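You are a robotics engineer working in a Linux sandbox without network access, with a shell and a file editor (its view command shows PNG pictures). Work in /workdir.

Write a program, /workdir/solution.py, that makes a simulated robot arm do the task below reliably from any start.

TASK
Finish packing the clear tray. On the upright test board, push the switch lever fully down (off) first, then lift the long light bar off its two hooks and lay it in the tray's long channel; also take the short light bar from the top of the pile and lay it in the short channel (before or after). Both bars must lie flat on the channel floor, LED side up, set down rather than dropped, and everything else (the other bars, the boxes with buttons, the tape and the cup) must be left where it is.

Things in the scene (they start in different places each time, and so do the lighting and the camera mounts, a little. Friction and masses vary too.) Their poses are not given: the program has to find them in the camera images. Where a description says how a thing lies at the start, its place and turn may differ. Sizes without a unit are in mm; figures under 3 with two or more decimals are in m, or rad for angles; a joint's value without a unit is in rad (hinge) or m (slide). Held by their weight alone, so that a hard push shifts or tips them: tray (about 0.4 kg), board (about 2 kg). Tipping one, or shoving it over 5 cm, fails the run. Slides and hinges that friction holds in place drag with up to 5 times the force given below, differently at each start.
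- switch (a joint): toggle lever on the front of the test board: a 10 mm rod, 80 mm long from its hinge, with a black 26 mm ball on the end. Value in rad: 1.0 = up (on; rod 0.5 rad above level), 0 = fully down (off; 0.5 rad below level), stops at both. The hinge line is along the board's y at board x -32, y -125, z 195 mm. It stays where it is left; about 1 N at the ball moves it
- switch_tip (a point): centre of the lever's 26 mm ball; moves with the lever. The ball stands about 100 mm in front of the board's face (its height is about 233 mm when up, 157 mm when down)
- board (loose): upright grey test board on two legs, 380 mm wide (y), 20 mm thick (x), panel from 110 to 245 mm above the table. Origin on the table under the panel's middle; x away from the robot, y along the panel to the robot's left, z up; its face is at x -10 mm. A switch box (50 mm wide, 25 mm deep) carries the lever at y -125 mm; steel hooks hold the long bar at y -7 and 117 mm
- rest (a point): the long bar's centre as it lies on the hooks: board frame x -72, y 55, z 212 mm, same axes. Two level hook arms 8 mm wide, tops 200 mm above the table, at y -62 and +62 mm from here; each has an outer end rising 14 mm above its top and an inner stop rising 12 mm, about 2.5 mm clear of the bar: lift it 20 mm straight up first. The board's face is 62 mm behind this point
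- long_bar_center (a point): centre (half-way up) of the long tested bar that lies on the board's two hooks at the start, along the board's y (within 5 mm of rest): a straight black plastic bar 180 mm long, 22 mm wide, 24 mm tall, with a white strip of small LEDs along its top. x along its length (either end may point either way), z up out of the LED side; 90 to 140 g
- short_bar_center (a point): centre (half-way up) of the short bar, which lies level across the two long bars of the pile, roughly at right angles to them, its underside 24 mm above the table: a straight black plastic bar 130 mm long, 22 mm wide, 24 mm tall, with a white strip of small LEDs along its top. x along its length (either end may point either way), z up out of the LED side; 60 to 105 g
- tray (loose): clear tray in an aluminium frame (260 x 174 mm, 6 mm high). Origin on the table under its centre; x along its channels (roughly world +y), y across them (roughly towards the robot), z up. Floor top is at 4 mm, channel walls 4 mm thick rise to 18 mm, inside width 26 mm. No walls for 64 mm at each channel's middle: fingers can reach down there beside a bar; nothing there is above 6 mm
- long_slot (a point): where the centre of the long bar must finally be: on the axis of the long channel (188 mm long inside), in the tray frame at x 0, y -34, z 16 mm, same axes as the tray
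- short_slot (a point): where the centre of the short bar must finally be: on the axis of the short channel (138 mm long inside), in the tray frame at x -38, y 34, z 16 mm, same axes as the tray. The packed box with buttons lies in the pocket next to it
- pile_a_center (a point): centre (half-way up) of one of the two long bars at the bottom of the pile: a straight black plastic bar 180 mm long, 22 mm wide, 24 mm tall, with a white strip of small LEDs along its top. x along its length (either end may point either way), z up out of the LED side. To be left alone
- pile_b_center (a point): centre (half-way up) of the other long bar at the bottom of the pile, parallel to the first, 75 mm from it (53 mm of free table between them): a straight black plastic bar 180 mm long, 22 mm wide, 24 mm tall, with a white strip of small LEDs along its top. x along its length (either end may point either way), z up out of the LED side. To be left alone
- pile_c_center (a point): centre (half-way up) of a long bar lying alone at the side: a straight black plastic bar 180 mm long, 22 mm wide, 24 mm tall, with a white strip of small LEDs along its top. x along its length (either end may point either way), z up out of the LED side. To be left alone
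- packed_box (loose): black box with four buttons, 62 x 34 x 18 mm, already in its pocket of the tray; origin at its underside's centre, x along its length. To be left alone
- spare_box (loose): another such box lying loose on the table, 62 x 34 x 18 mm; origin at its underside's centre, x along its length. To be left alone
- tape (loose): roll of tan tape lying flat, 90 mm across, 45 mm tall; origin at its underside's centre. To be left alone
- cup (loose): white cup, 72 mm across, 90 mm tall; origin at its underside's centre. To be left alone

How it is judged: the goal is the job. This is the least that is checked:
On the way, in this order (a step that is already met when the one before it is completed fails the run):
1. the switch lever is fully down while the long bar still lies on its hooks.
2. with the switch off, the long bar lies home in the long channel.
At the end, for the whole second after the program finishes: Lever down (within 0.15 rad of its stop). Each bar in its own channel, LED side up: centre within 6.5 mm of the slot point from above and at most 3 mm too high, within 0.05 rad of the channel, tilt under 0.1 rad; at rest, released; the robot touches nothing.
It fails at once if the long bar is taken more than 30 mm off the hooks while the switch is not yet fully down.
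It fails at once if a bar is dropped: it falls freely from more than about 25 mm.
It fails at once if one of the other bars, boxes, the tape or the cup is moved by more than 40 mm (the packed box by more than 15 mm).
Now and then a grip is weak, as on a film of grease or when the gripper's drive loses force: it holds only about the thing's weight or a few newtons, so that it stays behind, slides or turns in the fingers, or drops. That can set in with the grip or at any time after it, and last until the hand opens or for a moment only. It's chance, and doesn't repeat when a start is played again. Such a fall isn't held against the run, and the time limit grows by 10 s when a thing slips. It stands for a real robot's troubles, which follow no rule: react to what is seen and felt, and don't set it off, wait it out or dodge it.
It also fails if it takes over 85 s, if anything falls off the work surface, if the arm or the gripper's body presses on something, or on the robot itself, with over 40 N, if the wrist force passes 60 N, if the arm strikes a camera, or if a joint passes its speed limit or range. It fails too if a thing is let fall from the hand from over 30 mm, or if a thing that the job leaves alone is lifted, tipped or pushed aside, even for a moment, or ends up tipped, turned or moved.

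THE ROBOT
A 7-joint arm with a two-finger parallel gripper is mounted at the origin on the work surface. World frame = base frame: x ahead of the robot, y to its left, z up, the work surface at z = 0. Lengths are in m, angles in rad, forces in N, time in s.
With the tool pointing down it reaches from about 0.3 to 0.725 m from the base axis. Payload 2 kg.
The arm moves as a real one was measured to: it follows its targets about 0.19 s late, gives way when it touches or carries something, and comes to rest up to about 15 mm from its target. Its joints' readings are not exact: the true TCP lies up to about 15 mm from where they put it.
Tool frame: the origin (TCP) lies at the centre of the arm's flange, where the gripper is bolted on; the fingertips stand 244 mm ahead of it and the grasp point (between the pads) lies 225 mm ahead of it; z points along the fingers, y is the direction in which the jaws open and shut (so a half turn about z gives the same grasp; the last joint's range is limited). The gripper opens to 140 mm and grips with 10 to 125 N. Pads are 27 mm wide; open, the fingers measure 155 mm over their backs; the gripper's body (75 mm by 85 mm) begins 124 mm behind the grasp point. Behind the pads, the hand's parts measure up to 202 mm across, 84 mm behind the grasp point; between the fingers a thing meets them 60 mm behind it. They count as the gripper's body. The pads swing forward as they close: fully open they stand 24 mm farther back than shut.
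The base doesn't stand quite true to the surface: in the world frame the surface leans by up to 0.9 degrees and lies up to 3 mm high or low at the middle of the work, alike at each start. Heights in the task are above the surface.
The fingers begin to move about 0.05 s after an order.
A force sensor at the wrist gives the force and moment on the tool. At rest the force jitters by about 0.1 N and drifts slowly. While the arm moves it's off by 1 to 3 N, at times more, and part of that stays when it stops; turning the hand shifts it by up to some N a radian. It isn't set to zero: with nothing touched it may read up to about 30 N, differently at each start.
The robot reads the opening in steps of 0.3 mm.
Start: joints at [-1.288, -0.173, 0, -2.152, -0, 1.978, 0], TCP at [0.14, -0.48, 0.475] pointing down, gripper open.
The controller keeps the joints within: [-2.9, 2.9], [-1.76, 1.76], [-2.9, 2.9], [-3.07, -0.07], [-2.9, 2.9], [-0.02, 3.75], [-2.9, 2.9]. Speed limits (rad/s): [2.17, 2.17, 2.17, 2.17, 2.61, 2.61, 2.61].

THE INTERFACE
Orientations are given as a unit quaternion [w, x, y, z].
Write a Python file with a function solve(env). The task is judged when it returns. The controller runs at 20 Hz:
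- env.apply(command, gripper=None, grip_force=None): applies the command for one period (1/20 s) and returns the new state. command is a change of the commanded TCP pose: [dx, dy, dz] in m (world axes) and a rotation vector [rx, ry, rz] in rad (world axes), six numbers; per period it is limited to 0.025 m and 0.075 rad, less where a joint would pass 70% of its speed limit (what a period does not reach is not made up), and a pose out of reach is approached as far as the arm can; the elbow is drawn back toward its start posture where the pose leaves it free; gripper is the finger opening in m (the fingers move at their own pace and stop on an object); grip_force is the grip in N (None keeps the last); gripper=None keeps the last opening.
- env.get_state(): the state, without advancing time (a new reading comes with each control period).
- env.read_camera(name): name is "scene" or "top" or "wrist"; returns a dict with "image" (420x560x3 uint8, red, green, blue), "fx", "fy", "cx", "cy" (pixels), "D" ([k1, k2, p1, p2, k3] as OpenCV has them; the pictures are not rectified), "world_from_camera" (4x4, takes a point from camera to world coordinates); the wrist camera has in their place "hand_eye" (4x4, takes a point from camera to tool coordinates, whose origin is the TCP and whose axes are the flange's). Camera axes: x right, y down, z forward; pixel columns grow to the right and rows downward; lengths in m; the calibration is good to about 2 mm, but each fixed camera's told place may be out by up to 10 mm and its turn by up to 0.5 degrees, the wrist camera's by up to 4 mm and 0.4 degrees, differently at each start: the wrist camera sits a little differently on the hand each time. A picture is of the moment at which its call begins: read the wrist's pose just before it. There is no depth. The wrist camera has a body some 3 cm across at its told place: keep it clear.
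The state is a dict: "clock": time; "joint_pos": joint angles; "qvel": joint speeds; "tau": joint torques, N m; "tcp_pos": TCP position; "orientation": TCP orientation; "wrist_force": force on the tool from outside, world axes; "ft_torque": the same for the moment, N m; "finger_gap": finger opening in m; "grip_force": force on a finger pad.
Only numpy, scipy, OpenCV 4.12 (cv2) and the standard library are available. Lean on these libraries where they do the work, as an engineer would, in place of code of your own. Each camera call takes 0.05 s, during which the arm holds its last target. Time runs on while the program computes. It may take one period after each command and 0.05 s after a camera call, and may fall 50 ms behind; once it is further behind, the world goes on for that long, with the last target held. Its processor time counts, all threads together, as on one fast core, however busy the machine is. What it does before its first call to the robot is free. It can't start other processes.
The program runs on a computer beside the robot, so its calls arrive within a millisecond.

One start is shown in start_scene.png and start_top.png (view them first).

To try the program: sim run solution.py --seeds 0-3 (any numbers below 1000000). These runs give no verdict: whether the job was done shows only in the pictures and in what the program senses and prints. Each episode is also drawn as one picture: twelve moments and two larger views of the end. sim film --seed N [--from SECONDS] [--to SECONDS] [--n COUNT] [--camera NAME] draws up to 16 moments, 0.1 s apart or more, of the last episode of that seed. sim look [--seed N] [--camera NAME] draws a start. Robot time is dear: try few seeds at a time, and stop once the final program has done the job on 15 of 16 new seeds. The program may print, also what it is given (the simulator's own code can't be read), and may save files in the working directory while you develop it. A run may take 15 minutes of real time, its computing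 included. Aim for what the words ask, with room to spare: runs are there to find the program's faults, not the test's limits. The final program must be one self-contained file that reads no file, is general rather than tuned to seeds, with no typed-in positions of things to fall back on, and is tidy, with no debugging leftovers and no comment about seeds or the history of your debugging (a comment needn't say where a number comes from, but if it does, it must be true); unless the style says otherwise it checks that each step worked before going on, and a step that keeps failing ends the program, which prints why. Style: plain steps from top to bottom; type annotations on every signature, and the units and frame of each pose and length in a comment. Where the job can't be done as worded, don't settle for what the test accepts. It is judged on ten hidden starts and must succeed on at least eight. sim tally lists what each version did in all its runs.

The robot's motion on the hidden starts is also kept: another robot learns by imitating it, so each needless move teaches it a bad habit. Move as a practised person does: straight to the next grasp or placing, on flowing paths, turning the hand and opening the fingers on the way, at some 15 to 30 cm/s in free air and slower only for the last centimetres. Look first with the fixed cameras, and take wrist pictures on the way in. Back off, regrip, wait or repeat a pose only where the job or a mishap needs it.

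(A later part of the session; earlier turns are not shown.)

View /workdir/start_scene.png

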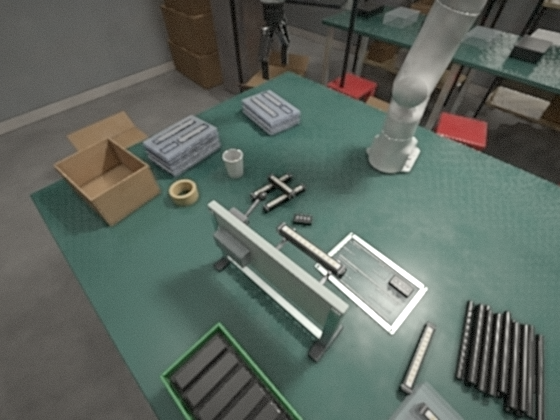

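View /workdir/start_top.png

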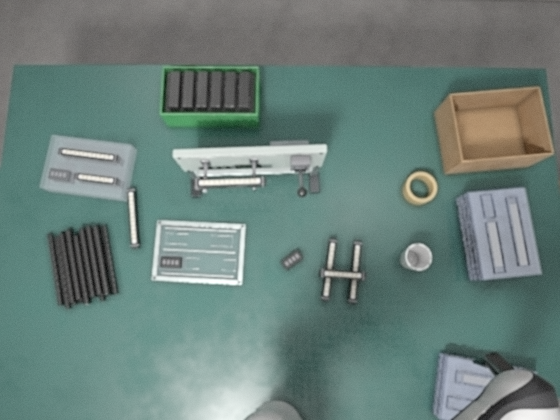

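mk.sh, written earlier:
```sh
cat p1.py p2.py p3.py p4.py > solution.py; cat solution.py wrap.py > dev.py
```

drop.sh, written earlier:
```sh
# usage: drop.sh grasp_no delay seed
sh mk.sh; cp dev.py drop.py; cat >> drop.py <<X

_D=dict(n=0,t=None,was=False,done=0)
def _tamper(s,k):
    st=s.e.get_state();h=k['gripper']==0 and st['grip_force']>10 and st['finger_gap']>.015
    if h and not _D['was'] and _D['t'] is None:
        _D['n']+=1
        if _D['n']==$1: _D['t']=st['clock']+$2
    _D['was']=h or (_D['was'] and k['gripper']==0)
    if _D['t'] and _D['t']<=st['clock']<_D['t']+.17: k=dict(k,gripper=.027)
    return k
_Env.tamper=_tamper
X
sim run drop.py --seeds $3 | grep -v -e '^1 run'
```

```bash
cd /workdir && cat p1.py p2.py
```

```bash
cd /workdir && cat p3.py
```

```bash
cd /workdir && cat p4.py; cat mk.sh drop.sh wrap.py t2.py
```

```text
"""Switch the test board off and pack the long and the short light bar into the tray.

Units are m, rad, N and s. A pose is a 4x4 matrix, in the world frame unless said otherwise.
The hand frame has its origin between the shut fingertips, x along the tool's x and z up the
fingers, so that a hand pointing down has the same axes as a bar lying level in it.
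"""
from collections import deque
from dataclasses import dataclass
from typing import Any, Iterator, Optional, Sequence

import cv2
import numpy as np
from scipy.interpolate import BSpline
from scipy.ndimage import gaussian_filter1d
from scipy.spatial.transform import Rotation

Array = np.ndarray
Vector = Sequence[float] | Array


class StepFailed(Exception):
    """A step of the job cannot be completed."""


# ---------------------------------------------------------------- poses

UP = np.array([0.0, 0.0, 1.0])


def pose(position: Vector = (0, 0, 0), turn: Vector = (0, 0, 0)) -> Array:
    """Pose from a position (m) and a rotation vector (rad)."""
    result = np.eye(4)
    result[:3, :3] = Rotation.from_rotvec(turn).as_matrix()
    result[:3, 3] = position
    return result


def place(frame: Array, points: Vector) -> Array:
    """Points (m) given in a frame, expressed in that frame's parent."""
    return np.asarray(points) @ frame[:3, :3].T + frame[:3, 3]


def difference(a: Array, b: Array) -> Array:
    """Shift (m) and rotation vector (rad), in the parent's axes, that take pose b to pose a."""
    return np.r_[a[:3, 3] - b[:3, 3], Rotation.from_matrix(a[:3, :3] @ b[:3, :3].T).as_rotvec()]


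def moved(frame: Array, change: Vector) -> Array:
    """A pose after a shift (m) and a turn (rad) about its own origin, in the parent's axes."""
    result = pose(frame[:3, 3] + change[:3], change[3:])
    result[:3, :3] = result[:3, :3] @ frame[:3, :3]
    return result


def raised(frame: Array, height: float) -> Array:
    """A pose shifted straight up (m)."""
    return pose(height * UP) @ frame


def heading(frame: Array) -> float:
    """Direction (rad) of a frame's x axis, seen from above."""
    return float(np.arctan2(frame[1, 0], frame[0, 0]))


def roll(frame: Array) -> float:
    """Angle (rad) by which a frame is turned about its x axis from upright."""
    return float(np.arctan2(frame[2, 1], frame[2, 2]))


def unrolled(frame: Array) -> Array:
    """A pose turned about its x axis until its y axis is level."""
    return pose(frame[:3, 3], heading(frame) * UP) @ pose(turn=(0, -np.arcsin(frame[2, 0]), 0))


def levelled(frame: Array) -> Array:
    """The level pose with the same position and heading."""
    return pose(frame[:3, 3], heading(frame) * UP)


def ground_distance(a: Array, b: Array) -> float:
    """Distance (m) between two poses, seen from above."""
    return float(np.linalg.norm(a[:2, 3] - b[:2, 3]))


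def prism(section: Sequence[tuple[float, float]], length: float) -> Array:
    """Corners (m) of a body with a cross-section in y and z, centred on x = 0."""
    return np.array([(end * length / 2, y, z) for y, z in section for end in (1, -1)])


# ---------------------------------------------------------------- vision

GREEN, BLUE = 1, 2  # colour channels; the yellow LEDs only stand out from their strip in blue
CELL = 0.003  # m, of the plan views that are searched
Patch = tuple[float, float, float, float, float]  # centre x, y, size x, y (m, thing's frame), weight
Layer = tuple[float, list[Patch]]  # height (m, thing's frame) and the patches there


class View:
    """A picture and the pose of the camera that took it."""

    def __init__(self, shot: dict[str, Any], camera: Array) -> None:
        self.shot = shot
        self.camera = camera
        self.from_world = np.linalg.inv(camera)
        self.channels = cv2.split(shot["image"].astype(np.float32))
        self.clear = np.zeros(shot["image"].shape[:2], np.uint8)  # 1 where nothing known is in the way
        self.clear[6:-6, 6:-6] = 1

    def pixels(self, points: Vector) -> Array:
        """Where world points (m) appear in the picture, whose lens distortion is radial."""
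        shot, local = self.shot, place(self.from_world, points)
        rays = local[..., :2] / np.maximum(local[..., 2:], 1e-3)
        stretch = 1 + shot["D"][0] * np.minimum((rays**2).sum(-1, keepdims=True), 2.0)
        return rays * stretch * (shot["fx"], shot["fy"]) + (shot["cx"], shot["cy"])

    def cover(self, corners: Array) -> Array:
        """Mask of the pixels on and just around a convex body, given by its corners (m)."""
        mask = np.zeros_like(self.clear)
        hull = cv2.convexHull(self.pixels(corners).round().astype(np.int32))
        return cv2.polylines(cv2.fillConvexPoly(mask, hull, 1), [hull], True, 1, 5) > 0

    def hide(self, corners: Array) -> None:
        """Disregard what lies behind a convex body, given by its corners (m)."""
        self.clear[self.cover(corners)] = 0

    def darkness(self, near: Array) -> Array:
        """Picture in which a bar near a pose is one bright band, whichever side it shows."""
        width = int(0.018 * self.shot["fx"] / np.linalg.norm(near[:3, 3] - self.camera[:3, 3])) | 1
        green = np.where(self.clear, self.channels[GREEN], np.median(self.channels[GREEN][self.clear > 0]))
        return -cv2.morphologyEx(cv2.GaussianBlur(green, (0, 0), 0.6), cv2.MORPH_OPEN, np.ones((width, width), np.uint8))

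    def showing(self, image: Array) -> "View":
        """The same camera's view of a grey picture."""
        return View({**self.shot, "image": np.dstack([image] * 3)}, self.camera)

    def shows(self, pixels: Array) -> Array:
        """Which of a list of pixels lie in the picture and are not hidden."""
        return cv2.remap(self.clear, pixels[None].astype(np.float32), None, cv2.INTER_NEAREST)[0] > 0

    def sample(self, pixels: Array, channel: int) -> Array:
        """Brightness on a grid of pixels; the picture's mean outside it."""
        image = self.channels[channel]
        return cv2.remap(image, pixels.astype(np.float32), None, cv2.INTER_CUBIC, borderValue=cv2.mean(image)[0])


def stripe(x: float, y: float, size_x: float, size_y: float, weight: float = 1.0) -> list[Patch]:
    """Patches that respond to a thin rectangle (m) brighter than its surroundings."""
    rim = min(size_x, size_y)
    share = size_x * size_y / ((size_x + rim) * (size_y + rim))
    return [(x, y, size_x, size_y, weight / (1 - share)),
            (x, y, size_x + rim, size_y + rim, -weight * share / (1 - share))]


def stencil(patches: list[Patch], yaw: float, cells: int) -> Array:
    """Correlation kernel, 2 * cells + 1 wide, of patches turned by yaw (rad)."""
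    x, y = np.meshgrid(*[np.arange(-cells, cells + 1, dtype=np.float32) * CELL] * 2)
    u, v = x * np.cos(yaw) + y * np.sin(yaw), y * np.cos(yaw) - x * np.sin(yaw)
    kernel = sum(weight * np.clip((size_x / 2 - abs(u - mid_x)) / CELL + 0.5, 0, 1)
                 * np.clip((size_y / 2 - abs(v - mid_y)) / CELL + 0.5, 0, 1)
                 for mid_x, mid_y, size_x, size_y, weight in patches)
    return (kernel / kernel.clip(0).sum()).astype(np.float32)


def search(view: View, layers: list[Layer], around: Array, reach: float, turns: Vector) -> tuple[Array, float]:
    """Best match and its contrast among level poses within reach (m) and turns (rad) of a pose."""
    span, plans = int(reach / CELL), []
    for height, patches in layers:
        cells = int(max(np.hypot(abs(x) + sx / 2, abs(y) + sy / 2) for x, y, sx, sy, _ in patches) / CELL) + 1
        x, y = np.meshgrid(*[np.arange(-span - cells, span + cells + 1) * CELL] * 2)
        ground = np.dstack([x, y, np.full_like(x, height)]) + around[:3, 3]
        plans.append((view.sample(view.pixels(ground), BLUE), patches, cells))
    matches = []
    for yaw in heading(around) + np.asarray(turns):
        scores = sum(cv2.matchTemplate(plan, stencil(patches, yaw, cells), cv2.TM_CCORR)
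                     for plan, patches, cells in plans)
        _, score, _, cell = cv2.minMaxLoc(scores)
        matches.append((score, yaw, cell))
    score, yaw, cell = max(matches)
    return pose(around[:3, 3] + np.r_[np.subtract(cell, span) * CELL, 0], yaw * UP), score


def edge(start: Vector, end: Vector, bright_side: Vector, spacing: float) -> Array:
    """Outline samples along a straight edge (m): rows of point, direction, way to the brighter side."""
    length = np.linalg.norm(np.subtract(end, start))
    count = max(1, round(length / spacing))
    points = np.linspace(start, end, 2 * count + 1)[1::2]
    return np.c_[points, np.tile(np.r_[np.subtract(end, start) / length, bright_side], (count, 1))]


def rectangle(centre: Vector, size_x: float, size_y: float, spacing: float, bright: bool = True) -> Array:
    """Outline of a level rectangle (m) that is brighter, or darker, than its surroundings."""
    corners = np.array([(1, 1, 0), (-1, 1, 0), (-1, -1, 0), (1, -1, 0)]) * (size_x / 2, size_y / 2, 0)
    sides = zip(corners, np.roll(corners, -1, axis=0))
    return np.vstack([edge(a + centre, b + centre, np.sign(a + b) * (-1 if bright else 1),
                           min(spacing, np.linalg.norm(a - b) / 2)) for a, b in sides])


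def fit(view: View, outline: Array, guess: Array, spread: Vector, radii: Sequence[int],
        channel: int = BLUE, least_visible: float = 0.75) -> tuple[Array, float]:
    """Pose at which an outline lies on the picture's edges, and the share of it that does.

    spread: the guess's uncertainty along (m) and about (rad) its own axes.
    radii: how far (pixels) edges are sought in each round.
    """
    points, along, across = np.split(outline, 3, axis=1)
    stiffness = np.asarray(spread) ** -2.0
    change = np.zeros(6)
    for radius in radii:
        frame = guess @ pose(change[:3], change[3:])
        pixels = view.pixels(place(frame, points))
        slopes = np.stack([view.pixels(place(frame, points + 1e-5 * axis)) - pixels for axis in np.eye(3)], 2) / 1e-5
        normals = np.einsum("nij,nj->ni", slopes, along)[:, ::-1] * (1, -1)
        normals /= np.linalg.norm(normals, axis=1, keepdims=True) + 1e-9
        normals *= np.sign(np.einsum("ni,nij,nj->n", normals, slopes, across))[:, None]
        pull = np.einsum("ni,nij->nj", normals, slopes)
        jacobian = np.c_[pull, np.cross(points, pull)]

        offsets = np.arange(-radius - 2, radius + 2.1, 0.5)
        profiles = view.sample(pixels[:, None] + offsets[:, None] * normals[:, None], channel)
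        rise = gaussian_filter1d(profiles, 1.5, axis=1, order=1)
        peak = rise[:, 4:-4].argmax(axis=1) + 4
        before, at, after = (rise[np.arange(len(peak)), peak + k] for k in (-1, 0, 1))
        visible = view.shows(pixels)
        found = (at > np.maximum(before, after).clip(1.5)) & view.shows(pixels + offsets[peak, None] * normals) & visible
        misses = (offsets[peak] + 0.25 * (before - after) / np.minimum(before - 2 * at + after, -1e-6))[found]
        jacobian = jacobian[found]

        update = np.zeros(6)
        for scale in np.geomspace(radius, max(0.5, radius / 5), 6):
            weighted = jacobian.T / (1 + ((misses - jacobian @ update) / scale) ** 2) ** 2
            update = np.linalg.solve(weighted @ jacobian + np.diag(stiffness), weighted @ misses - stiffness * change)
        change += update
    share = np.count_nonzero(abs(misses - jacobian @ update) < 1.0) / max(visible.sum(), least_visible * len(outline))
    return guess @ pose(change[:3], change[3:]), share


# ---------------------------------------------------------------- the things

@dataclass(eq=False)
class Thing:
    """Something with a known look, and where it was last seen."""

    layers: list[Layer]  # to search for
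    outline: Array  # the main edges, own frame
    details: Array  # the main and the fine edges, own frame
    spread: Vector  # m and rad along and about its own axes, of a pose to be refined
    least_visible: float  # share of the details that a picture should show
    least_share: float = 0.7  # of the visible details that must lie on edges
    channel: int = BLUE
    pose: Optional[Array] = None
    seen: bool = False  # by the wrist camera, since it last moved

    def match(self, view: View, guess: Array) -> Optional[Array]:
        """The pose near a guess at which the thing shows in a picture, if it does."""
        rough, _ = fit(view, self.outline, guess, self.spread, (12, 6, 4), self.channel)
        fine, share = fit(view, self.details, rough, self.spread, (3, 2), self.channel, self.least_visible)
        return fine if share > self.least_share else None

    def track(self, view: View, reach: float = 0.04) -> bool:
        """Update the pose from a wrist picture, looking within reach (m); tell whether it was recognised."""
        found = self.match(view, unrolled(self.pose)) if self.seen else None
        if found is None:
            found = self.match(view, search(view, self.layers, self.pose, reach, np.linspace(-0.16, 0.16, 9))[0])
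        if found is not None:
            self.pose, self.seen = found, True
        return found is not None


BAR_HEIGHT, BAR_WIDTH = 0.024, 0.022  # m
STRIP_WIDTH, LED_SIZE = 0.0106, 0.005  # m
LEAST_MERIT = 10.0  # at which a fit of a rolled bar is believed


class Bar(Thing):
    """A light bar; origin at its centre, x along it, z out of the LED side."""

    def __init__(self, name: str, length: float, strip: float, leds: int, slot: Vector) -> None:
        """The lengths of the bar and of its white strip are in m, its slot in m in the tray frame."""
        self.name, self.length, self.strip = name, length, strip
        self.slot = pose(slot, np.pi * UP)  # tray frame; its x points to the robot's right
        self.held = pose()  # hand frame, while it is carried
        self.led_side = 0  # 0 with the LEDs up, else the side (+y or -y of its pose) to be turned up
        self.tippable = False  # held by its top edges only, so that a finger can be drawn out from under it
        top = BAR_HEIGHT / 2
        self.corners = prism([(y, z) for y in (top, -top) for z in (top, -top)], length)  # m, own frame
        self.body = [(0.0, stripe(0, 0, length, BAR_HEIGHT))]  # as View.darkness shows it
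        outline = rectangle((0, 0, top), strip, STRIP_WIDTH, 0.003)
        lights = [rectangle((x, 0, top), LED_SIZE, LED_SIZE, 0.003, bright=False)
                  for x in np.linspace(-strip / 2, strip / 2, leds + 2)[1:-1]]
        super().__init__([(top, stripe(0, 0, strip, STRIP_WIDTH))], outline, np.vstack([outline, *lights]),
                         spread=(0.01, 0.01, 0.01, 1e-4, 0.1, 0.05), least_visible=0.68)

    def match(self, view: View, guess: Array) -> Optional[Array]:
        """As for any thing, but the strip must end where it should, and a slight slope is left as guessed."""
        found = super().match(view, guess)
        if found is None:
            return None
        probes = [[(end * (self.strip / 2 + step), 0, BAR_HEIGHT / 2) for end in (1, -1)] for step in (-0.003, 0.003)]
        pixels = view.pixels(place(found, probes))
        inside, beyond = view.sample(pixels, GREEN)
        ends = (beyond < 0.75 * inside)[view.shows(pixels[1])]
        if not (ends.any() and ends.all()):
            return None
        if abs(found[2, 0] - guess[2, 0]) > 0.0012 / self.strip**2:  # a shorter strip shows its slope less
            return found
        guess = moved(guess, np.r_[found[:3, 3] - guess[:3, 3], (heading(found) - heading(guess)) * UP])
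        return fit(view, self.details, guess, (0.01, 0.01, 0.01, 1e-4, 1e-4, 0.05), (3, 2))[0]

    def match_rolled(self, view: View, guess: Array) -> tuple[Array, float]:
        """Fit the body, its two grey bands and the strip, as far as they face the camera; give pose and merit."""
        eye = place(np.linalg.inv(guess), view.camera[:3, 3])
        half, x = np.array([0, BAR_WIDTH, BAR_HEIGHT]) / 2, np.array([1.0, 0, 0])
        normals = np.array([(0, 0, 1), (0, 1, 0), (0, 0, -1), (0, -1, 0)])
        facing = (normals @ eye - abs(normals) @ half) / np.linalg.norm(eye[1:])
        end, parts = self.length / 2 - 0.0015, []
        for k, normal in enumerate(normals):
            if (facing[k] > 0) != (facing[k - 1] > 0):
                corner = (normal + normals[k - 1]) * (half - 0.0005)
                parts.append(edge(corner - (end - 0.012) * x, corner + (end - 0.012) * x, corner, 0.006))
            if facing[k] > 0.6:
                middle, across = normal * half, 0.009 * np.cross(normal, x)
                for at, brighter in ((end, 1), (end - 0.0045, -1), (end - 0.0085, 1)):
                    parts += [edge(middle + way * at * x - across, middle + way * at * x + across,
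                                   way * brighter * x, 0.0025) for way in (1, -1)]
        if facing[0] > 0.15:
            parts.append(rectangle(UP * half, self.strip, STRIP_WIDTH, 0.006))
        outline = np.vstack(parts)
        found, share = fit(view, outline, guess, (0.01, 0.01, 0.01, 0.1, 0.08, 0.1), (10, 5, 3, 2), GREEN, 0.8)
        return found, (share - 0.45) * len(outline)

    def identify(self, view: View) -> bool:
        """Find the bar near its rough pose, whichever way up it lies; tell whether it is there."""
        self.pose, self.seen, self.led_side = levelled(self.pose), False, 0
        if self.track(view, 0.02):
            return True
        dark = view.showing(view.darkness(self.pose))
        lines = [search(dark, self.body, raised(self.pose, height), 0.03, np.linspace(-0.3, 0.3, 15))[0]
                 for height in (0.0, 0.02)]
        starts = [line @ pose((along, 0, 0)) for line in lines for along in np.linspace(-0.03, 0.03, 7)]
        rough, _ = max((self.match_rolled(view, start @ pose(turn=(angle, 0, 0)))
                        for start in starts for angle in (0, 0.8, -0.8, np.pi)), key=lambda match: match[1])
        found, merit = max((self.match_rolled(view, unrolled(rough) @ pose(turn=(angle, 0, 0)))
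                            for angle in np.arange(-7, 9) * np.pi / 8), key=lambda match: match[1])
        print("identify", merit, found[:3, 3] * 1e3, heading(found), roll(found), found[2, 0])
        if merit < LEAST_MERIT or ground_distance(found, self.pose) > 0.06:
            return False
        self.pose, self.seen = found, True
        eye = place(np.linalg.inv(found), view.camera[:3, 3])
        if eye[2] < 0.2 * np.linalg.norm(eye[1:]):  # the LEDs are underneath or on the far side
            self.led_side = -1 if place(np.linalg.inv(unrolled(found)), view.camera[:3, 3])[1] > 0 else 1
        elif abs(roll(found)) > 1.1:
            self.led_side = -1 if roll(found) > 0 else 1
        return True

    def follow(self, view: View) -> None:
        """Update the pose from a wrist picture on the way to the bar."""
        if abs(roll(self.pose)) < 0.01:
            self.track(view, 0.02 if self.seen else 0.04)
        else:
            found, merit = self.match_rolled(view, self.pose)
            if merit > LEAST_MERIT:
                self.pose = found

    def track_held(self, view: View, hand: Array) -> bool:
        """Update how the bar sits in the hand, where it may have slid or swung; tell whether it was recognised."""
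        slips = [pose((0, 0, drop), (0, swing, 0)) for swing in (0, 0.2, -0.2, 0.4, -0.4) for drop in (0, -0.012, 0.012)]
        for slip in slips:
            found = self.match(view, hand @ self.held @ slip)
            if found is not None and abs(place(np.linalg.inv(hand), found[:3, 3])[1]) < 0.004:
                self.held = unrolled(np.linalg.inv(hand) @ found)
                return True
        return False


class Tray(Thing):
    """The tray, known by its frame and by the bright tops of its channel walls."""

    def __init__(self) -> None:
        frame = [patch for side in (1, -1) for patch in
                 stripe(0, side * 0.081, 0.26, 0.012) + stripe(side * 0.124, 0, 0.012, 0.174)]
        outline = np.vstack([rectangle((0, 0, 0.006), 0.26, 0.174, 0.007),
                             rectangle((0, 0, 0.006), 0.236, 0.1506, 0.007, bright=False)])
        walls = [rectangle((x + end * (0.016 + half / 2), y + side * 0.015, 0.018), half - 0.032, 0.002, 0.01)
                 for x, y, half in ((0, -0.034, 0.098), (-0.038, 0.034, 0.073)) for end in (1, -1) for side in (1, -1)]
        super().__init__([(0.006, frame)], outline, np.vstack([outline, *walls]),
                         spread=(0.01, 0.01, 0.01, 0.01, 0.01, 0.03), least_visible=0.4, least_share=0.6)

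    def near(self, frame: Array) -> bool:
        """Whether a bar centred at a pose may well be resting on the tray."""
        return bool((abs(place(np.linalg.inv(self.pose), frame[:3, 3])[:2]) < (0.19, 0.12)).all())

    def holds(self, bar: Bar) -> bool:
        """Whether a bar was seen to lie LED side up on the floor of its channel."""
        error = difference(np.linalg.inv(levelled(self.pose @ bar.slot)) @ bar.pose, pose())
        return bar.seen and bool((abs(error[[0, 1, 2, 4, 5]]) < (0.006, 0.004, 0.004, 0.05, 0.04)).all())


BALL_RADIUS = 0.013  # m
HOOK_REST = np.array([-0.072, 0.055, 0.212])  # m, board frame
SIDEWAYS = pose(turn=-np.pi / 2 * UP)  # board frame: the turn of the hung bar, and of the hand at the board


def ball_centre(lever: float) -> Array:
    """Centre of the lever's ball (m, board frame) at a switch value (rad, 1 up, 0 down)."""
    return np.array([-0.032 - 0.08 * np.cos(lever - 0.5), -0.125, 0.195 + 0.08 * np.sin(lever - 0.5)])


class Board(Thing):
    """The test board, known by the switch end of its panel's top and by the raised ball."""

    def __init__(self) -> None:
        ball = ball_centre(1.0)
        self.panel = np.vstack([edge((0.01, -0.19, 0.245), (0.01, -0.07, 0.245), (-1, 0, 0), 0.006),
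                                edge((-0.01, -0.19, 0.245), (0.01, -0.19, 0.245), (0, 1, 0), 0.003)])
        layers = [(0.245, [(0.002, 0, 0.016, 0.38, 1), (0.018, 0, 0.016, 0.38, -1),
                           (0, -0.182, 0.02, 0.016, 3), (0, -0.198, 0.02, 0.016, -3)]),
                  (ball[2], stripe(ball[0], ball[1], 0.022, 0.022, -1))]
        super().__init__(layers, self.panel, self.panel, spread=(0.01, 0.01, 0.01, 1e-4, 1e-4, 0.03),
                         least_visible=1.0, least_share=0.6, channel=GREEN)

    def match(self, view: View, guess: Array) -> Optional[Array]:
        """As for any thing, with the ball's rim as it shows from this camera, less the side of the rod."""
        ball = ball_centre(1.0)
        facing, _ = Rotation.align_vectors(place(np.linalg.inv(guess), view.camera[:3, 3]) - ball, UP)
        rim = facing.apply([(np.cos(a), np.sin(a), 0) for a in np.linspace(0.6, 2 * np.pi - 0.6, 32)])
        circle = np.c_[ball + BALL_RADIUS * rim, np.cross(facing.apply(UP), rim), rim]
        self.outline = self.details = np.vstack([self.panel, circle])
        return super().match(view, guess)

    def overhangs(self, frame: Array) -> bool:
        """Whether the hooks, the lever or the panel could be in the way of an upright hand at a pose."""
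        x, y, z = place(np.linalg.inv(self.pose), frame[:3, 3])
        return bool(x > -0.17 and abs(y) < 0.27 and z < 0.15)


WORK_AREA, WORK_REACH = pose((0.55, 0.0, 0.0)), 0.4  # m: centre and half side of the table the arm reaches


class Scene:
    """The things of the job, found roughly in a picture from the top camera."""

    def __init__(self, top: View) -> None:
        self.top = top
        self.board, self.tray = Board(), Tray()
        self.long_bar = Bar("long bar", 0.18, 0.1513, 11, (0.0, -0.034, 0.016))
        self.short_bar = Bar("short bar", 0.13, 0.1003, 7, (-0.038, 0.034, 0.016))

        strip, turns = self.long_bar.strip, np.arange(-0.5, 0.5, 0.035)
        hung_bar = (HOOK_REST[2] + BAR_HEIGHT / 2, stripe(*HOOK_REST[:2], STRIP_WIDTH, strip))
        self.board.pose = self.locate("board", [*self.board.layers, hung_bar], WORK_AREA, WORK_REACH, turns)
        self.tray.pose = self.locate("tray", self.tray.layers, WORK_AREA @ SIDEWAYS.T, WORK_REACH, turns)
        pair = stripe(0, 0.0375, strip, STRIP_WIDTH) + stripe(0, -0.0375, strip, STRIP_WIDTH)
        pile = self.locate("pile", [(BAR_HEIGHT, pair)], WORK_AREA, WORK_REACH, np.arange(-0.9, 0.9, 0.06))
        on_pile = raised(pile @ SIDEWAYS, 1.5 * BAR_HEIGHT)
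        self.short_bar.pose = self.locate("short bar", self.short_bar.layers, on_pile, 0.06, turns)
        self.long_bar.pose = self.board.pose @ pose(HOOK_REST) @ SIDEWAYS
        self.at_start = {thing: thing.pose for thing in (self.board, self.tray, self.long_bar, self.short_bar)}

    def locate(self, name: str, layers: list[Layer], around: Array, reach: float, turns: Vector) -> Array:
        """Pose of something that the top picture must show within reach (m) and turns (rad) of a pose."""
        found, contrast = search(self.top, layers, around, reach, turns)
        if contrast < 20:
            raise StepFailed(f"the top camera does not show the {name}")
        return found

    def drift(self) -> Array:
        """The shift, as a pose, from where the top camera puts things to where the wrist camera does."""
        return pose(self.tray.pose[:3, 3] - self.at_start[self.tray][:3, 3])

    def find_fallen(self, bar: Bar, top: View) -> Array:
        """Rough pose of a bar: what is new, dark and as long in the top picture; else its first place."""
        now, before = (cv2.GaussianBlur(view.channels[GREEN], (0, 0), 1.0) for view in (top, self.top))
        changed = cv2.dilate((abs(now - before * np.median(now / (before + 1))) > 15).astype(np.uint8), np.ones((3, 3)))
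        evidence = changed * cv2.morphologyEx(top.darkness(WORK_AREA), cv2.MORPH_TOPHAT, np.ones((19, 19))).clip(max=40)
        behind_hooks = prism([(y, z) for y in (0.22, -0.22) for z in (0.18, 0.25)], 0.2) + (0.01, 0, 0)
        evidence[top.cover(place(self.at_start[self.board], behind_hooks))] = 0
        if bar is self.short_bar:
            packed = np.linalg.inv(self.drift()) @ self.long_bar.pose
            evidence[top.cover(place(packed, self.long_bar.corners))] = 0
        found, contrast = search(top.showing(evidence), bar.body, raised(WORK_AREA, BAR_HEIGHT / 2), WORK_REACH,
                                 np.arange(0, np.pi, 0.06))
        print("fallen", contrast, found[:3, 3] * 1e3, heading(found))
        if contrast < 10:
            found = self.at_start[bar]
        # Of its two ends, x is to point to the one that keeps the last joint well within its range.
        if np.cos(heading(found) - np.arctan2(found[1, 3], found[0, 3]) + 1.2) < 0:
            found = found @ pose(turn=np.pi * UP)
        return self.drift() @ found

    def free_spot(self, side: int) -> Array:
        """Pose for a bar on bare table, with room for the hand to lie down towards its side (+1, -1: y)."""
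        edges = cv2.dilate(cv2.Canny(self.top.shot["image"], 60, 150), np.ones((7, 7), np.uint8))
        clutter = self.top.showing(np.where(self.top.clear, edges, 100))
        zones = [(0.11, -0.05, 0.05, 10.0), (0.05, 0.05, 0.2, 5.0), (0.1, 0.2, 0.42, 1.0)]  # m: +-x, y, y; weight

        def crowding(spot: Array) -> float:
            total = 0.0
            for half, near, far, weight in zones:
                x, y = np.meshgrid(np.linspace(-half, half, 20), side * np.linspace(near, far, 20))
                total += weight * clutter.sample(clutter.pixels(place(spot, np.dstack([x, y, 0 * x]))), GREEN).mean()
            return total

        spots = [pose(turn=bearing * UP) @ pose((radius, 0, BAR_HEIGHT / 2))
                 for bearing in np.arange(-0.6, 1.0, 0.1) for radius in (0.31, 0.34, 0.38, 0.42)]
        return self.drift() @ min(spots, key=crowding)
```

```text
# ---------------------------------------------------------------- the arm

PERIOD = 0.05  # s
LAG = 0.19  # s, between a pose being asked for and being reached
CRUISE = 0.3  # m/s, in free air
CREEP = 0.035  # m/s, for the last centimetres
FEELING = 0.014  # m/s, where a touch is expected
SWING_RATE = 0.8  # rad/s about the base at most, which slows paths that pass close to it
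ACCELERATION = 1.0  # m/s^2
TURN_RADIUS = 0.3  # m of path that one rad of turning counts for
GRIP_FORCE, LIGHT_GRIP_FORCE = 50.0, 15.0  # N
COLLISION_FORCE = 30.0  # N at the wrist, more than any step of the job calls for
TCP_IN_HAND = pose((0, 0, 0.244), (np.pi, 0, 0))  # hand frame
HAND_IN_TCP = np.linalg.inv(TCP_IN_HAND)  # tool frame
GAIN = np.repeat([0.5, 0.7], 3)  # feedback on the hand's position and turn
INTEGRAL_GAIN = np.repeat([3.0, 5.5], 3)  # 1/s
STUCK_BELOW = np.repeat([0.001, 0.0], 3)  # m/s, rad/s: an error that changes slower is held by friction
STUCK_BOOST = 3.0  # on the integral gain, to work free of it
DAMPING = 0.02  # s
INTEGRATED_ERROR_LIMIT = np.repeat([0.0016, 0.005], 3)  # m, rad
LARGE_ERROR = np.repeat([0.008, 0.025], 3)  # m, rad: beyond this the controller has cut a command short
CATCH_UP = 1.5  # 1/s, at which that is made up
INTEGRAL_LIMIT = np.repeat([0.06, 0.12], 3)  # m, rad
BENDING_LIMIT = np.repeat([0.004, 0.02], 3)  # m, rad by which a path gives to a changed goal each period


def top_view(env: Any) -> View:
    """Take a picture with the top camera."""
    shot = env.read_camera("top")
    return View(shot, shot["world_from_camera"])


def above(frame: Array, height: float) -> Array:
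    """The point (m) over a pose at a height (m) in the world, following its lean up to a moderate one."""
    lean = frame[:2, 2] / max(frame[2, 2], np.linalg.norm(frame[:2, 2]) / 0.4)
    return np.r_[frame[:2, 3] + lean * (height - frame[2, 3]), height]


def arch(start: Array, goal: Array, rise: float, fall: float) -> list[Array]:
    """Corners (m) of a path that leaves and arrives along the fingers, at least rise and fall (m) high there."""
    height = max(start[2, 3] + rise, goal[2, 3] + fall)
    return [above(start, start[2, 3] + rise / 3), above(start, height),
            above(goal, height), above(goal, goal[2, 3] + fall / 2)]


def gripper_parts(gap: float) -> list[Array]:
    """Convex bodies (m, hand frame) that cover the gripper at an opening (m)."""
    y, z = gap / 2, 0.024 * (gap / 0.14) ** 2
    pad = prism([(y, z), (y + 0.008, z), (y + 0.012, z + 0.07), (y, z + 0.07)], 0.027)
    links = prism([(y, z + 0.06), (y + 0.015, z + 0.058), (y + 0.034, z + 0.085), (0.075, 0.16), (0.007, 0.175)], 0.037)
    body = prism([(0.04, 0.165), (-0.04, 0.165), (0.04, 0.18), (-0.04, 0.18)], 0.06)
    return [body, pad, links, pad * (1, -1, 1), links * (1, -1, 1)]


def open_pads() -> Array:
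    """Outline (m, tool frame) of the fully open finger pads as the wrist camera sees them."""
    x, y, back, z = 0.013, 0.07, 0.0775, 0.22
    return np.vstack([part for s in (1, -1) for part in (
        edge((-x, s * y, z), (x, s * y, z), (0, 0, 1), 0.002),
        edge((-x, s * y, z), (-x, s * back, z), (-1, 0, 0), 0.002),
        edge((-x, s * back, z - 0.035), (-x, s * back, z), (0, s, 0), 0.003),
        edge((x, s * y, z - 0.025), (x, s * y, z), (1, 0, 0), 0.003))])


class Arm:
    """Leads the hand along smooth paths, with feedback against the joints' friction."""

    def __init__(self, env: Any) -> None:
        self.env = env
        self.read()
        self.home, self.first_force = self.hand, self.force
        self.aim = self.hand  # where the hand is being led at this moment
        self.goal = self.hand  # where the present move ends; may be changed on the way
        self.speed = 0.0  # m/s, of the aim
        self.opening, self.grip = self.gap, GRIP_FORCE  # m and N, as ordered
        self.sent = self.hand @ TCP_IN_HAND  # commanded TCP pose
        self.past_aims = deque([(self.clock, self.aim)], maxlen=8)
        self.error = np.zeros(6)  # m and rad, world axes, by which the hand is off its path
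        self.integral = np.zeros(6)  # m and rad, world axes
        self.correction = np.zeros(6)  # m and rad, world axes
        self.looked_at = self.clock

        # The open fingers in the picture tell how far the wrist camera is off its told place.
        shot = env.read_camera("wrist")
        tool, share = fit(View(shot, shot["hand_eye"]), open_pads(), pose(), [0.003] * 3 + [1e-5] * 3,
                          (14, 7, 3, 3), GREEN)
        self.camera = TCP_IN_HAND @ np.linalg.inv(tool if share > 0.35 else pose()) @ shot["hand_eye"]  # hand frame

    def read(self) -> None:
        """Take over the robot's latest readings."""
        state = self.env.get_state()
        turn = Rotation.from_quat(state["orientation"], scalar_first=True).as_rotvec()
        self.hand = pose(state["tcp_pos"], turn) @ HAND_IN_TCP
        self.clock = state["clock"]  # s
        self.gap = state["finger_gap"]  # m
        self.force = state["wrist_force"]  # N on the tool, world axes, not zeroed

    def holding(self) -> bool:
        """Whether the fingers are closed on something as thick as a bar."""
        return self.opening == 0 and BAR_WIDTH - 0.006 < self.gap < BAR_HEIGHT + 0.008

    def look(self) -> View:
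        """Take a wrist picture; self.hand stays the hand's pose at that moment."""
        self.read()
        self.looked_at = self.clock
        view = View(self.env.read_camera("wrist"), self.hand @ self.camera)
        for part in gripper_parts(self.gap):
            view.hide(place(self.hand, part))
        return view

    def look_due(self, interval: float) -> bool:
        """Whether an interval (s) has passed since the last wrist picture."""
        return self.clock - self.looked_at > interval - PERIOD / 2

    def step(self, aim: Array, touching: bool = False) -> None:
        """Lead the hand towards a pose for one period; a touching hand is left to give way."""
        self.read()
        if not touching:
            times, aims = zip(*self.past_aims)
            behind = np.array([difference(past, self.hand) for past in aims])
            error = np.array([np.interp(self.clock - LAG, times, axis) for axis in behind.T])
            stuck = abs(error - self.error) < STUCK_BELOW * PERIOD
            rate = INTEGRAL_GAIN * np.where(stuck, STUCK_BOOST, 1.0) / (1 + (self.speed / CRUISE) ** 2)
            self.integral += rate * PERIOD * error.clip(-INTEGRATED_ERROR_LIMIT, INTEGRATED_ERROR_LIMIT)
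            self.integral += CATCH_UP * PERIOD * (error - error.clip(-LARGE_ERROR, LARGE_ERROR))
            self.integral = self.integral.clip(-INTEGRAL_LIMIT, INTEGRAL_LIMIT)
            self.correction = self.integral + GAIN * error + DAMPING * (error - self.error) / PERIOD
            self.error = error
        command = difference(moved(aim, self.correction) @ TCP_IN_HAND, self.sent)
        command /= max(1.0, np.linalg.norm(command[:3]) / 0.024, np.linalg.norm(command[3:]) / 0.07)
        self.env.apply(command, gripper=self.opening, grip_force=self.grip)
        self.speed = float(np.linalg.norm(aim[:3, 3] - self.aim[:3, 3])) / PERIOD
        self.sent, self.aim = moved(self.sent, command), aim
        self.read()
        self.past_aims.append((self.clock, aim))
        if np.linalg.norm(self.force - self.first_force) > COLLISION_FORCE:
            raise StepFailed("the hand has run into something")

    def travel(self, corners: Sequence[Array], goal: Array, slow_for: float = 0.0, slow: float = CREEP,
               fast: float = CRUISE, turn_within: tuple[float, float] = (0.1, 0.7)) -> Iterator[float]:
        """Move to a pose on a curve that rounds the given corners (m). Yields the way left (m) each period.

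        The speed (m/s) is fast at most, and slow for the last slow_for (m).
        The hand turns between two shares of the path.
        """
        start, self.goal = self.aim, goal
        points = np.array([start[:3, 3], *corners, goal[:3, 3]])
        degree = min(2, len(points) - 1)
        knots = np.pad(np.linspace(0, 1, len(points) - degree + 1), degree, mode="edge")
        path = BSpline(knots, points, degree)(np.linspace(0, 1, 200))
        along = np.r_[0, np.cumsum(np.linalg.norm(np.diff(path, axis=0), axis=1) + 1e-7)]
        share = np.interp(along / along[-1], turn_within, (0, 1))
        turns = np.outer(share**2 * (3 - 2 * share), difference(goal, start)[3:])

        scaled = np.c_[path, TURN_RADIUS * turns]
        steps = np.linalg.norm(np.diff(scaled, axis=0), axis=1) + 1e-7
        arc = np.r_[0, np.cumsum(steps)]
        bend = np.linalg.norm(np.gradient(np.gradient(scaled, arc, axis=0), arc, axis=0), axis=1) + 1e-6
        arrival = slow + 3.7 * (arc[-1] - arc - slow_for).clip(0)
        swing = SWING_RATE * np.linalg.norm(path[:, :2], axis=1)
        limit = np.min([np.sqrt(ACCELERATION / bend), arrival, swing], axis=0).clip(max=fast)
        limit[0] = CREEP
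        speed = np.sqrt((limit**2 + 2 * ACCELERATION * abs(arc - arc[:, None])).min(axis=1))
        times = np.r_[0, np.cumsum(2 * steps / (speed[1:] + speed[:-1]))]
        ticks = np.arange(-PERIOD, times[-1] + 2 * PERIOD, PERIOD)
        route = [np.interp(ticks, times, axis) for axis in np.c_[path - path[0], turns, along[-1] - along].T]

        shift = np.zeros(6)  # m and rad by which the path is bent towards a changed goal
        for *change, left in gaussian_filter1d(route, 1.4, mode="nearest").T:
            shift += (0.3 * (difference(self.goal, goal) - shift)).clip(-BENDING_LIMIT, BENDING_LIMIT)
            self.step(moved(moved(start, np.array(change)), shift))
            yield left

    def move(self, corners: Sequence[Array], goal: Array, slow: float = CREEP) -> None:
        """Travel to a pose by the given corners (m) without looking, arriving at the speed slow (m/s)."""
        for _ in self.travel(corners, goal, slow=slow):
            pass

    def offset(self) -> Array:
        """How far the hand is off the goal: along and across the goal's heading, in height (m), in heading (rad)."""
        error = difference(self.hand, self.goal)
        return np.r_[error[:3] @ pose(turn=heading(self.goal) * UP)[:3, :3], error[5]]

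    def descend(self, gate: float, tolerance: Vector) -> Iterator[float]:
        """Sink onto the goal, and go on sinking slowly. Yields the hand's height (m) over it each period.

        Waits briefly at the height gate (m) while off by more than tolerance (m along, m across, rad).
        """
        patience = 2.0  # s
        while True:
            change = (0.3 * difference(self.goal, self.aim)).clip(-BENDING_LIMIT, BENDING_LIMIT)
            height = self.aim[2, 3] - self.goal[2, 3]
            pace = np.clip(CREEP + 3.7 * (height - gate - 0.012), CREEP, 0.1) if height > 0 else FEELING
            if height > gate - 0.002 and patience > 0 and (abs(self.offset()[[0, 1, 3]]) > tolerance).any():
                pace = min(pace, max(0.0, 3.0 * (height - gate)))
                patience -= PERIOD * (pace < 0.01)
            change[2] = -pace * PERIOD
            self.step(moved(self.aim, change))
            yield self.offset()[2]

    def back_off(self, height: float) -> None:
        """Take the weight off what the hand has touched, and rise a height (m) above it."""
        self.move([], raised(self.aim, self.hand[2, 3] - self.aim[2, 3] + height))
        deadline = self.clock + 1.5
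        while self.offset()[2] < -0.0015 and self.clock < deadline:
            self.step(self.goal)

    def set_fingers(self, opening: float) -> None:
        """Order an opening (m) and hold still until the fingers have stopped."""
        self.opening = opening
        gaps = []
        while len(gaps) < 3 or (abs(gaps[-1] - gaps[-2]) > 0.001 and len(gaps) < 30):
            self.step(self.aim, touching=True)
            gaps.append(self.gap)
```

```text
# ---------------------------------------------------------------- the job

ATTEMPTS = 3  # at the switch, and at entering a channel
GRASP_ATTEMPTS = 6  # for each bar, with those that turn a fallen bar over
GRASP_OPENING, NARROW_OPENING, TIPPING_OPENING = 0.058, 0.042, 0.028  # m
GRASP_DEPTH = 0.006  # m, of the fingertips below a bar's centre
TIPPING_RISE = 0.019  # m, from open fingertips on the table to a grip on just the top 5 mm or so of a bar
READY = 0.045  # m over a grasp or a slot, where the final descent begins
TOUCH_FORCE, STOP_FORCE = 3.5, 7.0  # N: of a light touch; of more than the lever's drag
LEAN_FROM_BOARD = 0.35  # rad, of a hand that reaches under the hooks
ROLL = 1.18  # rad, by which a bar is tipped so that it comes to lie on its next side


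def switch_off(arm: Arm, board: Board) -> None:
    """Push the lever down along its arc with the shut fingertips until its stop is felt."""
    def on_ball(lever: float) -> Array:
        return board.pose @ pose(ball_centre(lever) + BALL_RADIUS * UP) @ SIDEWAYS

    arm.opening = 0.0
    for attempt in range(ATTEMPTS):
        top = on_ball(1.0)
        corners = [above(top, top[2, 3] + height) for height in (0.1, 0.04, 0.0)]
        corners += [on_ball(lever)[:3, 3] for lever in (0.75, 0.5, 0.3)]
        if attempt:  # start again from beside the ball, where the fingers do not hide it
            arm.move([above(arm.aim, top[2, 3] + 0.08)], raised(top @ pose((0.05, 0.05, 0)), 0.1))
        unloaded = arm.force[2]
        for left in arm.travel(corners, on_ball(0.1), slow_for=0.08, slow=0.09, turn_within=(0.0, 0.7)):
            if 0.11 < left < 0.3 and arm.look_due(0.2) and board.track(arm.look()):
                arm.goal = on_ball(0.1)
            if left > 0.08:
                unloaded += 0.3 * (arm.force[2] - unloaded)
            if (left < 0.11 and not board.seen) or arm.force[2] - unloaded > 1.7 * STOP_FORCE:
                break
        if not board.seen:
            continue
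        stop, stalled = on_ball(0.0)[2, 3], False
        while not stalled and arm.aim[2, 3] > stop - 0.03:
            before = arm.hand[2, 3]
            arm.step(raised(arm.aim, -0.03 * PERIOD), touching=True)
            stalled = arm.force[2] - unloaded > STOP_FORCE and before - arm.hand[2, 3] < 0.0004
        print("switch", arm.force[2] - unloaded, arm.hand[2, 3] - stop, arm.clock)
        if stalled and arm.hand[2, 3] < stop + 0.007:
            return
    raise StepFailed("the lever's lower stop was not felt" if board.seen else "the switch was not recognised")


def grasp(arm: Arm, scene: Scene, bar: Bar) -> None:
    """Go to a bar, homing in by the wrist camera, and close the fingers on its middle.

    A bar that does not show its LEDs is placed less exactly, so the table beside it is felt for first.
    """
    lean = LEAN_FROM_BOARD if scene.board.overhangs(bar.pose) else 0.0
    depth = GRASP_DEPTH - 0.4 * lean * NARROW_OPENING  # the lower finger of a leaning hand must clear the table

    def grip_pose() -> Array:
        return moved(raised(unrolled(bar.pose), -depth), np.r_[0, 0, 0, -lean * scene.board.pose[:3, 1]])

    def look_at_bar() -> None:
        if arm.look_due(0.25):
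            view = arm.look()
            if bar.led_side:
                dark = view.showing(view.darkness(bar.pose))
                bar.pose, _ = search(dark, bar.body, bar.pose, 0.01, np.linspace(-0.06, 0.06, 7))
            else:
                bar.track(view, 0.02 if bar.seen else 0.04)

    ready, leaving = raised(grip_pose(), READY), arm.aim[2, 3]
    if leaving > ready[2, 3] and ground_distance(arm.aim, ready) < 0.25:
        corners = [above(ready, leaving)]
    else:
        corners = arch(arm.aim, ready, 0.055, 0.045)
    for left in arm.travel(corners, ready, slow=0.075):
        if len(corners) == 1 or arm.hand[2, 3] > leaving + 0.025:
            arm.opening = NARROW_OPENING if lean else GRASP_OPENING
        if left < 0.13:
            look_at_bar()
            arm.goal = raised(grip_pose(), READY)
        if left < 0.008:
            break

    arm.goal, unloaded, touched = grip_pose(), arm.force[2], False
    for height in arm.descend(0.02, (0.008, 0.004, 0.04)):
        if height > 0.026:
            unloaded += 0.3 * (arm.force[2] - unloaded)
            look_at_bar()
            arm.goal = grip_pose()
        elif not (bar.seen or bar.led_side):
            return
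        touched = arm.force[2] - unloaded > TOUCH_FORCE + 1
        if touched or (height < -0.014 if bar.led_side else arm.aim[2, 3] < arm.goal[2, 3]):
            break
    bar.tippable = bool(touched and bar.led_side and not lean and not scene.tray.near(bar.pose))
    if touched:
        arm.back_off(TIPPING_RISE if bar.tippable else 0.003)
    elif bar.led_side:
        arm.back_off(0.014)
    arm.set_fingers(0.0)
    print("grasp", touched, arm.offset() * 1e3, arm.gap, arm.clock)
    bar.held = np.linalg.inv(arm.hand) @ bar.pose
    bar.held = pose(bar.held[:3, 3] * (1, 0, 1), (0, -np.arcsin(bar.held[2, 0]), 0))


def lay_in(arm: Arm, tray: Tray, bar: Bar) -> bool:
    """Carry the held bar to its channel and release it on the floor; tell whether it got that far."""
    misses = 0

    def seated() -> Array:
        return unrolled(levelled(tray.pose @ bar.slot) @ np.linalg.inv(bar.held))

    def placeable() -> bool:
        along, _, up = bar.held[:3, 3]
        return abs(along) < 0.016 and up < BAR_HEIGHT / 2 and abs(bar.held[2, 0]) < 0.5

    def carried_well(near: bool) -> bool:
        nonlocal misses
        if arm.holding() and arm.look_due(0.3 if near else 0.45):
            view = arm.look()
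            misses = 0 if bar.track_held(view, arm.hand) else misses + 1
            if misses: print("unseen", arm.clock)
            if near:
                view.hide(place(arm.hand @ bar.held, bar.corners))
                if not tray.track(view): print("no tray", arm.clock)
        return arm.holding() and misses < 3 and placeable()

    if bar.track_held(arm.look(), arm.hand):
        bar.led_side = 0
    if bar.led_side or not placeable():
        return False
    ready = raised(seated(), READY)
    for left in arm.travel(arch(arm.aim, ready, 0.055, 0.035), ready, slow=0.075):
        if not carried_well(left < 0.17):
            return False
        if left < 0.17:
            arm.goal = raised(seated(), READY)
        if left < 0.008:
            break

    for _ in range(ATTEMPTS):
        arm.goal, unloaded = seated(), arm.force[2]
        t=arm.clock;pr=False
        for height in arm.descend(0.018, (0.0025, 0.001, 0.007)):
            if height > 0.02:
                unloaded += 0.3 * (arm.force[2] - unloaded)
            elif not tray.seen:
                raise StepFailed("the wrist camera does not show the tray")
            if arm.force[2] - unloaded > TOUCH_FORCE or height < -0.0025:
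                break
            if not (carried_well(True) if height > 0.008 else arm.holding()):
                return False
            arm.goal = seated()
            if height<.015 and not pr: pr=True;print("enter", arm.offset() * 1e3, arm.clock-t)
        print("down", arm.force[2] - unloaded, arm.offset() * 1e3, arm.clock, bar.held[:3,3]*1e3, bar.held[2,0])
        if arm.offset()[2] < 0.005:
            arm.set_fingers(NARROW_OPENING)
            return True
        arm.move([], raised(arm.goal, 0.03))  # it has come down on a wall
    return False


def set_aside(arm: Arm, scene: Scene, bar: Bar) -> bool:
    """Put the held bar on bare table, tipping it over if called for; False if it slips on the way."""
    tip = bar.led_side if bar.tippable else 0
    spot = scene.free_spot(-tip or 1)
    print("aside", bar.led_side, tip, spot[:3, 3] * 1e3, arm.clock)
    down = raised(spot, 0.008 * abs(tip)) @ pose(turn=(tip * ROLL, 0, 0))
    ready = raised(down, READY if bar.led_side else 0.1)
    for _ in arm.travel(arch(arm.aim, ready, 0.1, 0.04), ready, slow=0.075, turn_within=(0.15, 0.85), fast=0.22):
        if not arm.holding():
            return False
    arm.goal, unloaded = down, arm.force[2]
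    if not tip:
        arm.grip = LIGHT_GRIP_FORCE  # lets a bar that hangs askew swing flat
    for height in arm.descend(0.02, (0.01, 0.01, 0.05)):
        if arm.force[2] - unloaded > (TOUCH_FORCE if tip else STOP_FORCE) or height < -0.02:
            break
    print("aside down", arm.offset() * 1e3, arm.force[2] - unloaded)
    arm.grip = GRIP_FORCE
    if tip:  # ease the fingers apart, and draw the lower one out from under the bar
        for opening in np.linspace(arm.gap, TIPPING_OPENING, 10):
            arm.opening = opening
            arm.step(raised(arm.aim, 0.0005), touching=True)
        arm.move([], pose(-0.04 * tip * spot[:3, 1]) @ arm.aim, slow=0.05)
    else:
        arm.back_off(0.0)
        arm.set_fingers(NARROW_OPENING)
        arm.move([], raised(arm.aim, 0.04), slow=0.1)
    bar.pose = spot
    return True


def inspect(arm: Arm, board: Board, bar: Bar) -> bool:
    """Look at a roughly known bar from above and aside to learn where its LEDs are; False if it is not there."""
    bar.pose, bar.seen, bar.led_side = levelled(bar.pose), False, 0
    height = 0.27 if board.overhangs(bar.pose) else 0.12  # m, of the fingertips over the bar
    side = 1 if place(np.linalg.inv(bar.pose), arm.aim[:3, 3] * (0.8, 1, 1))[1] > 0 else -1
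    lookout = bar.pose @ pose((0.045, side * 0.42 * (height + arm.camera[2, 3]) - arm.camera[1, 3], height))
    top = max(arm.aim[2, 3], lookout[2, 3])
    for _ in arm.travel([above(arm.aim, top), above(lookout, top)], lookout, slow=0.08, turn_within=(0.15, 0.9)):
        pass
    view = arm.look()
    if bar.track(view, 0.025):
        return True
    dark = view.showing(view.darkness(bar.pose))
    found, contrast = search(dark, bar.body, bar.pose, 0.04, np.linspace(-0.3, 0.3, 21))
    if contrast < 12:
        return False
    bar.pose = found
    if not bar.track(view, 0.015):
        on_bar = view.cover(place(bar.pose, bar.corners * (0.8, 1.3, 1)))
        red, green, blue = (channel[on_bar] for channel in view.channels)
        yellow = np.count_nonzero(np.minimum(red, green) - blue > 13)
        print("inspect", contrast, yellow, side, bar.pose[:3, 3] * 1e3, arm.clock)
        bar.led_side = side if yellow > 8 else -side
    return True


def find_again(arm: Arm, scene: Scene, bar: Bar) -> None:
    """Find a bar that is not in the hand: close below it if it is there, else by the top camera."""
    if arm.opening == 0:
        arm.opening = GRASP_OPENING
    bar.seen = False
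    likely = min(bar.pose, scene.tray.pose @ bar.slot, key=lambda spot: ground_distance(arm.hand, spot))
    if ground_distance(arm.hand, likely) < 0.07 and not bar.led_side and not scene.board.overhangs(likely):
        bar.pose = levelled(likely)
        lookout = raised(bar.pose, 0.065)
        arm.move([above(arm.aim, max(arm.aim[2, 3], lookout[2, 3]))], lookout, slow=0.08)
        arm.set_fingers(GRASP_OPENING)
        if bar.track(arm.look(), 0.03):
            return
    arm.move(arch(arm.aim, arm.home, 0.02, 0.04)[1:3], arm.home, slow=0.1)
    bar.pose = scene.find_fallen(bar, top_view(arm.env))
    if not inspect(arm, scene.board, bar):
        raise StepFailed(f"the {bar.name} cannot be found again")


def pack(arm: Arm, scene: Scene, bar: Bar) -> None:
    """Bring a bar into its channel, picking it up again whenever it slips."""
    tray = scene.tray
    for _ in range(GRASP_ATTEMPTS):
        grasp(arm, scene, bar)
        if arm.holding() and lay_in(arm, tray, bar):
            view = arm.look()
            tray.track(view)
            bar.pose, bar.seen = levelled(tray.pose @ bar.slot), True
            placed = bar.track(view, 0.01)
            print("placed", placed, difference(np.linalg.inv(levelled(tray.pose@bar.slot))@bar.pose, pose()) * 1e3)
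            if placed and tray.holds(bar):
                return
        print(f"the {bar.name} is not in its channel: trying again", arm.clock)
        if not (arm.holding() and set_aside(arm, scene, bar) and inspect(arm, scene.board, bar)):
            find_again(arm, scene, bar)
            if tray.holds(bar):
                return
    raise StepFailed(f"the {bar.name} could not be laid in its channel")


def solve(env: Any) -> None:
    """Do the job; print why, if it cannot be finished."""
    cv2.setNumThreads(1)
    try:
        scene = Scene(top_view(env))
        arm = Arm(env)
        switch_off(arm, scene.board)
        scene.long_bar.pose = scene.board.pose @ pose(HOOK_REST) @ SIDEWAYS
        pack(arm, scene, scene.long_bar)
        scene.short_bar.pose = scene.drift() @ scene.short_bar.pose
        pack(arm, scene, scene.short_bar)
        arm.move([], raised(arm.aim, 0.06), slow=0.06)
    except StepFailed as reason:
        print(f"stopped: {reason}")
cat p1.py p2.py p3.py p4.py > solution.py; cat solution.py wrap.py > dev.py
# usage: drop.sh grasp_no delay seed
sh mk.sh; cp dev.py drop.py; cat >> drop.py <<X

_D=dict(n=0,t=None,was=False,done=0)
def _tamper(s,k):
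    st=s.e.get_state();h=k['gripper']==0 and st['grip_force']>10 and st['finger_gap']>.015
    if h and not _D['was'] and _D['t'] is None:
        _D['n']+=1
        if _D['n']==$1: _D['t']=st['clock']+$2
    _D['was']=h or (_D['was'] and k['gripper']==0)
    if _D['t'] and _D['t']<=st['clock']<_D['t']+.17: k=dict(k,gripper=.027)
    return k
_Env.tamper=_tamper
X
sim run drop.py --seeds $3 | grep -v -e '^1 run'

import pickle as _pk, time as _time, hashlib as _h, traceback as _tb
np.set_printoptions(precision=1,suppress=True,linewidth=200)
_solve=solve;_fit=fit;_L=dict(st=[],pics=[],fits=[])
def fit(view,outline,guess,spread,radii,*a):
    r=_fit(view,outline,guess,spread,radii,*a)
    _L['fits'].append((len(_L['pics'])-1,view.camera,outline,guess,r[0],r[1],tuple(radii)));return r
class _Env:
    def __init__(s,e): s.e=e
    def get_state(s): return s.e.get_state()
    def apply(s,c,**k):
        r=s.e.apply(c,**s.tamper(k));_L['st'].append((c,k,r));return r
    def tamper(s,k): return k
    def read_camera(s,n):
        st=s.e.get_state();r=s.e.read_camera(n);_L['pics'].append((n,st,r));return r
def solve(env):
    try: _solve(_Env(env))
    except Exception: print(_tb.format_exc())
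    h=_h.md5(_L['pics'][0][2]['world_from_camera'].tobytes()).hexdigest()[:6]
    print('log',h,'t',env.get_state()['clock']);_pk.dump(_L,open(f'd/run_{h}.pkl','wb'))
    _g=[(round(s['clock'],2),round(s['grip_force'])) for c,k,s in _L['st'] if k['gripper']==0 and .015<s['finger_gap']<.0225 and s['grip_force']<40 and k['grip_force']>40 and s['clock']>3]
    if len(_g)>2: print('WEAK',_g[:8],_g[-1])
from off import *
H=lambda s:pose(s['tcp_pos'],Rotation.from_quat(s['orientation'],scalar_first=True).as_rotvec())@HAND_IN_TCP
ims=[]
for h,bn,tt,T,prior in [('ac42bd',0,0,[15.92,17.32,17.57],None),('ac42bd',0,1,[26.57],None),('82fab2',0,0,[10.93,16.93,18.08],None),('82fab2',0,1,[],None),('c8adea',1,0,[23.43,24.23],None),('c8adea',1,1,[39.62],None),('9a185d',0,0,[18.33],None),('9a185d',0,0,[29.18],(.2764,.328,.87)),('7b73e1',1,0,[29.53,42.08],(.296,-.09,-.3)),('34ae43',1,0,[],None)]:
    L=pickle.load(open(f'd/run_{h}.pkl','rb'));tops=[View(c,c['world_from_camera']) for n,s,c in L['pics'] if n=='top'];S=Scene(tops[0]);bar=(S.long_bar,S.short_bar)[bn]
    tr=[f[4] for f in L['fits'] if len(f[2])==len(S.tray.details) and f[5]>.7]
    if tr: S.tray.pose=tr[0]
    if bn: S.long_bar.pose=S.tray.pose@S.long_bar.slot
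    print('==',h);P=S.find_fallen(bar,tops[1+tt]) if prior is None else pose((*prior[:2],.012),prior[2]*UP)
    cam=np.linalg.inv(H(L['pics'][2][1]))@[f for f in L['fits'] if f[0]==2][0][1]
    for t in T:
        n,s,c=min(L['pics'],key=lambda p:abs(p[1]['clock']-t));v=View(c,H(s)@cam)
        for p in gripper_parts(s['finger_gap']): v.hide(place(H(s),p))
        bar.pose=P;t0=time.process_time();ok=bar.identify(v);print(t,ok,bar.led_side,round(time.process_time()-t0,2));im=c['image'][...,::-1].copy()
        q=v.pixels(place(bar.pose,bar.corners)).round().astype(int)
        for k in range(4): cv2.line(im,tuple(q[2*k].tolist()),tuple(q[2*k+1].tolist()),((0,255,255) if bar.corners[2*k,2]>0 else (0,0,255)) if ok else (255,0,0),1)
        ims.append(im)
ims=ims[:16]+[ims[0]*0]*(16-len(ims));cv2.imwrite('pics/m.png',np.vstack([np.hstack(ims[i:i+4]) for i in range(0,16,4)]))
```

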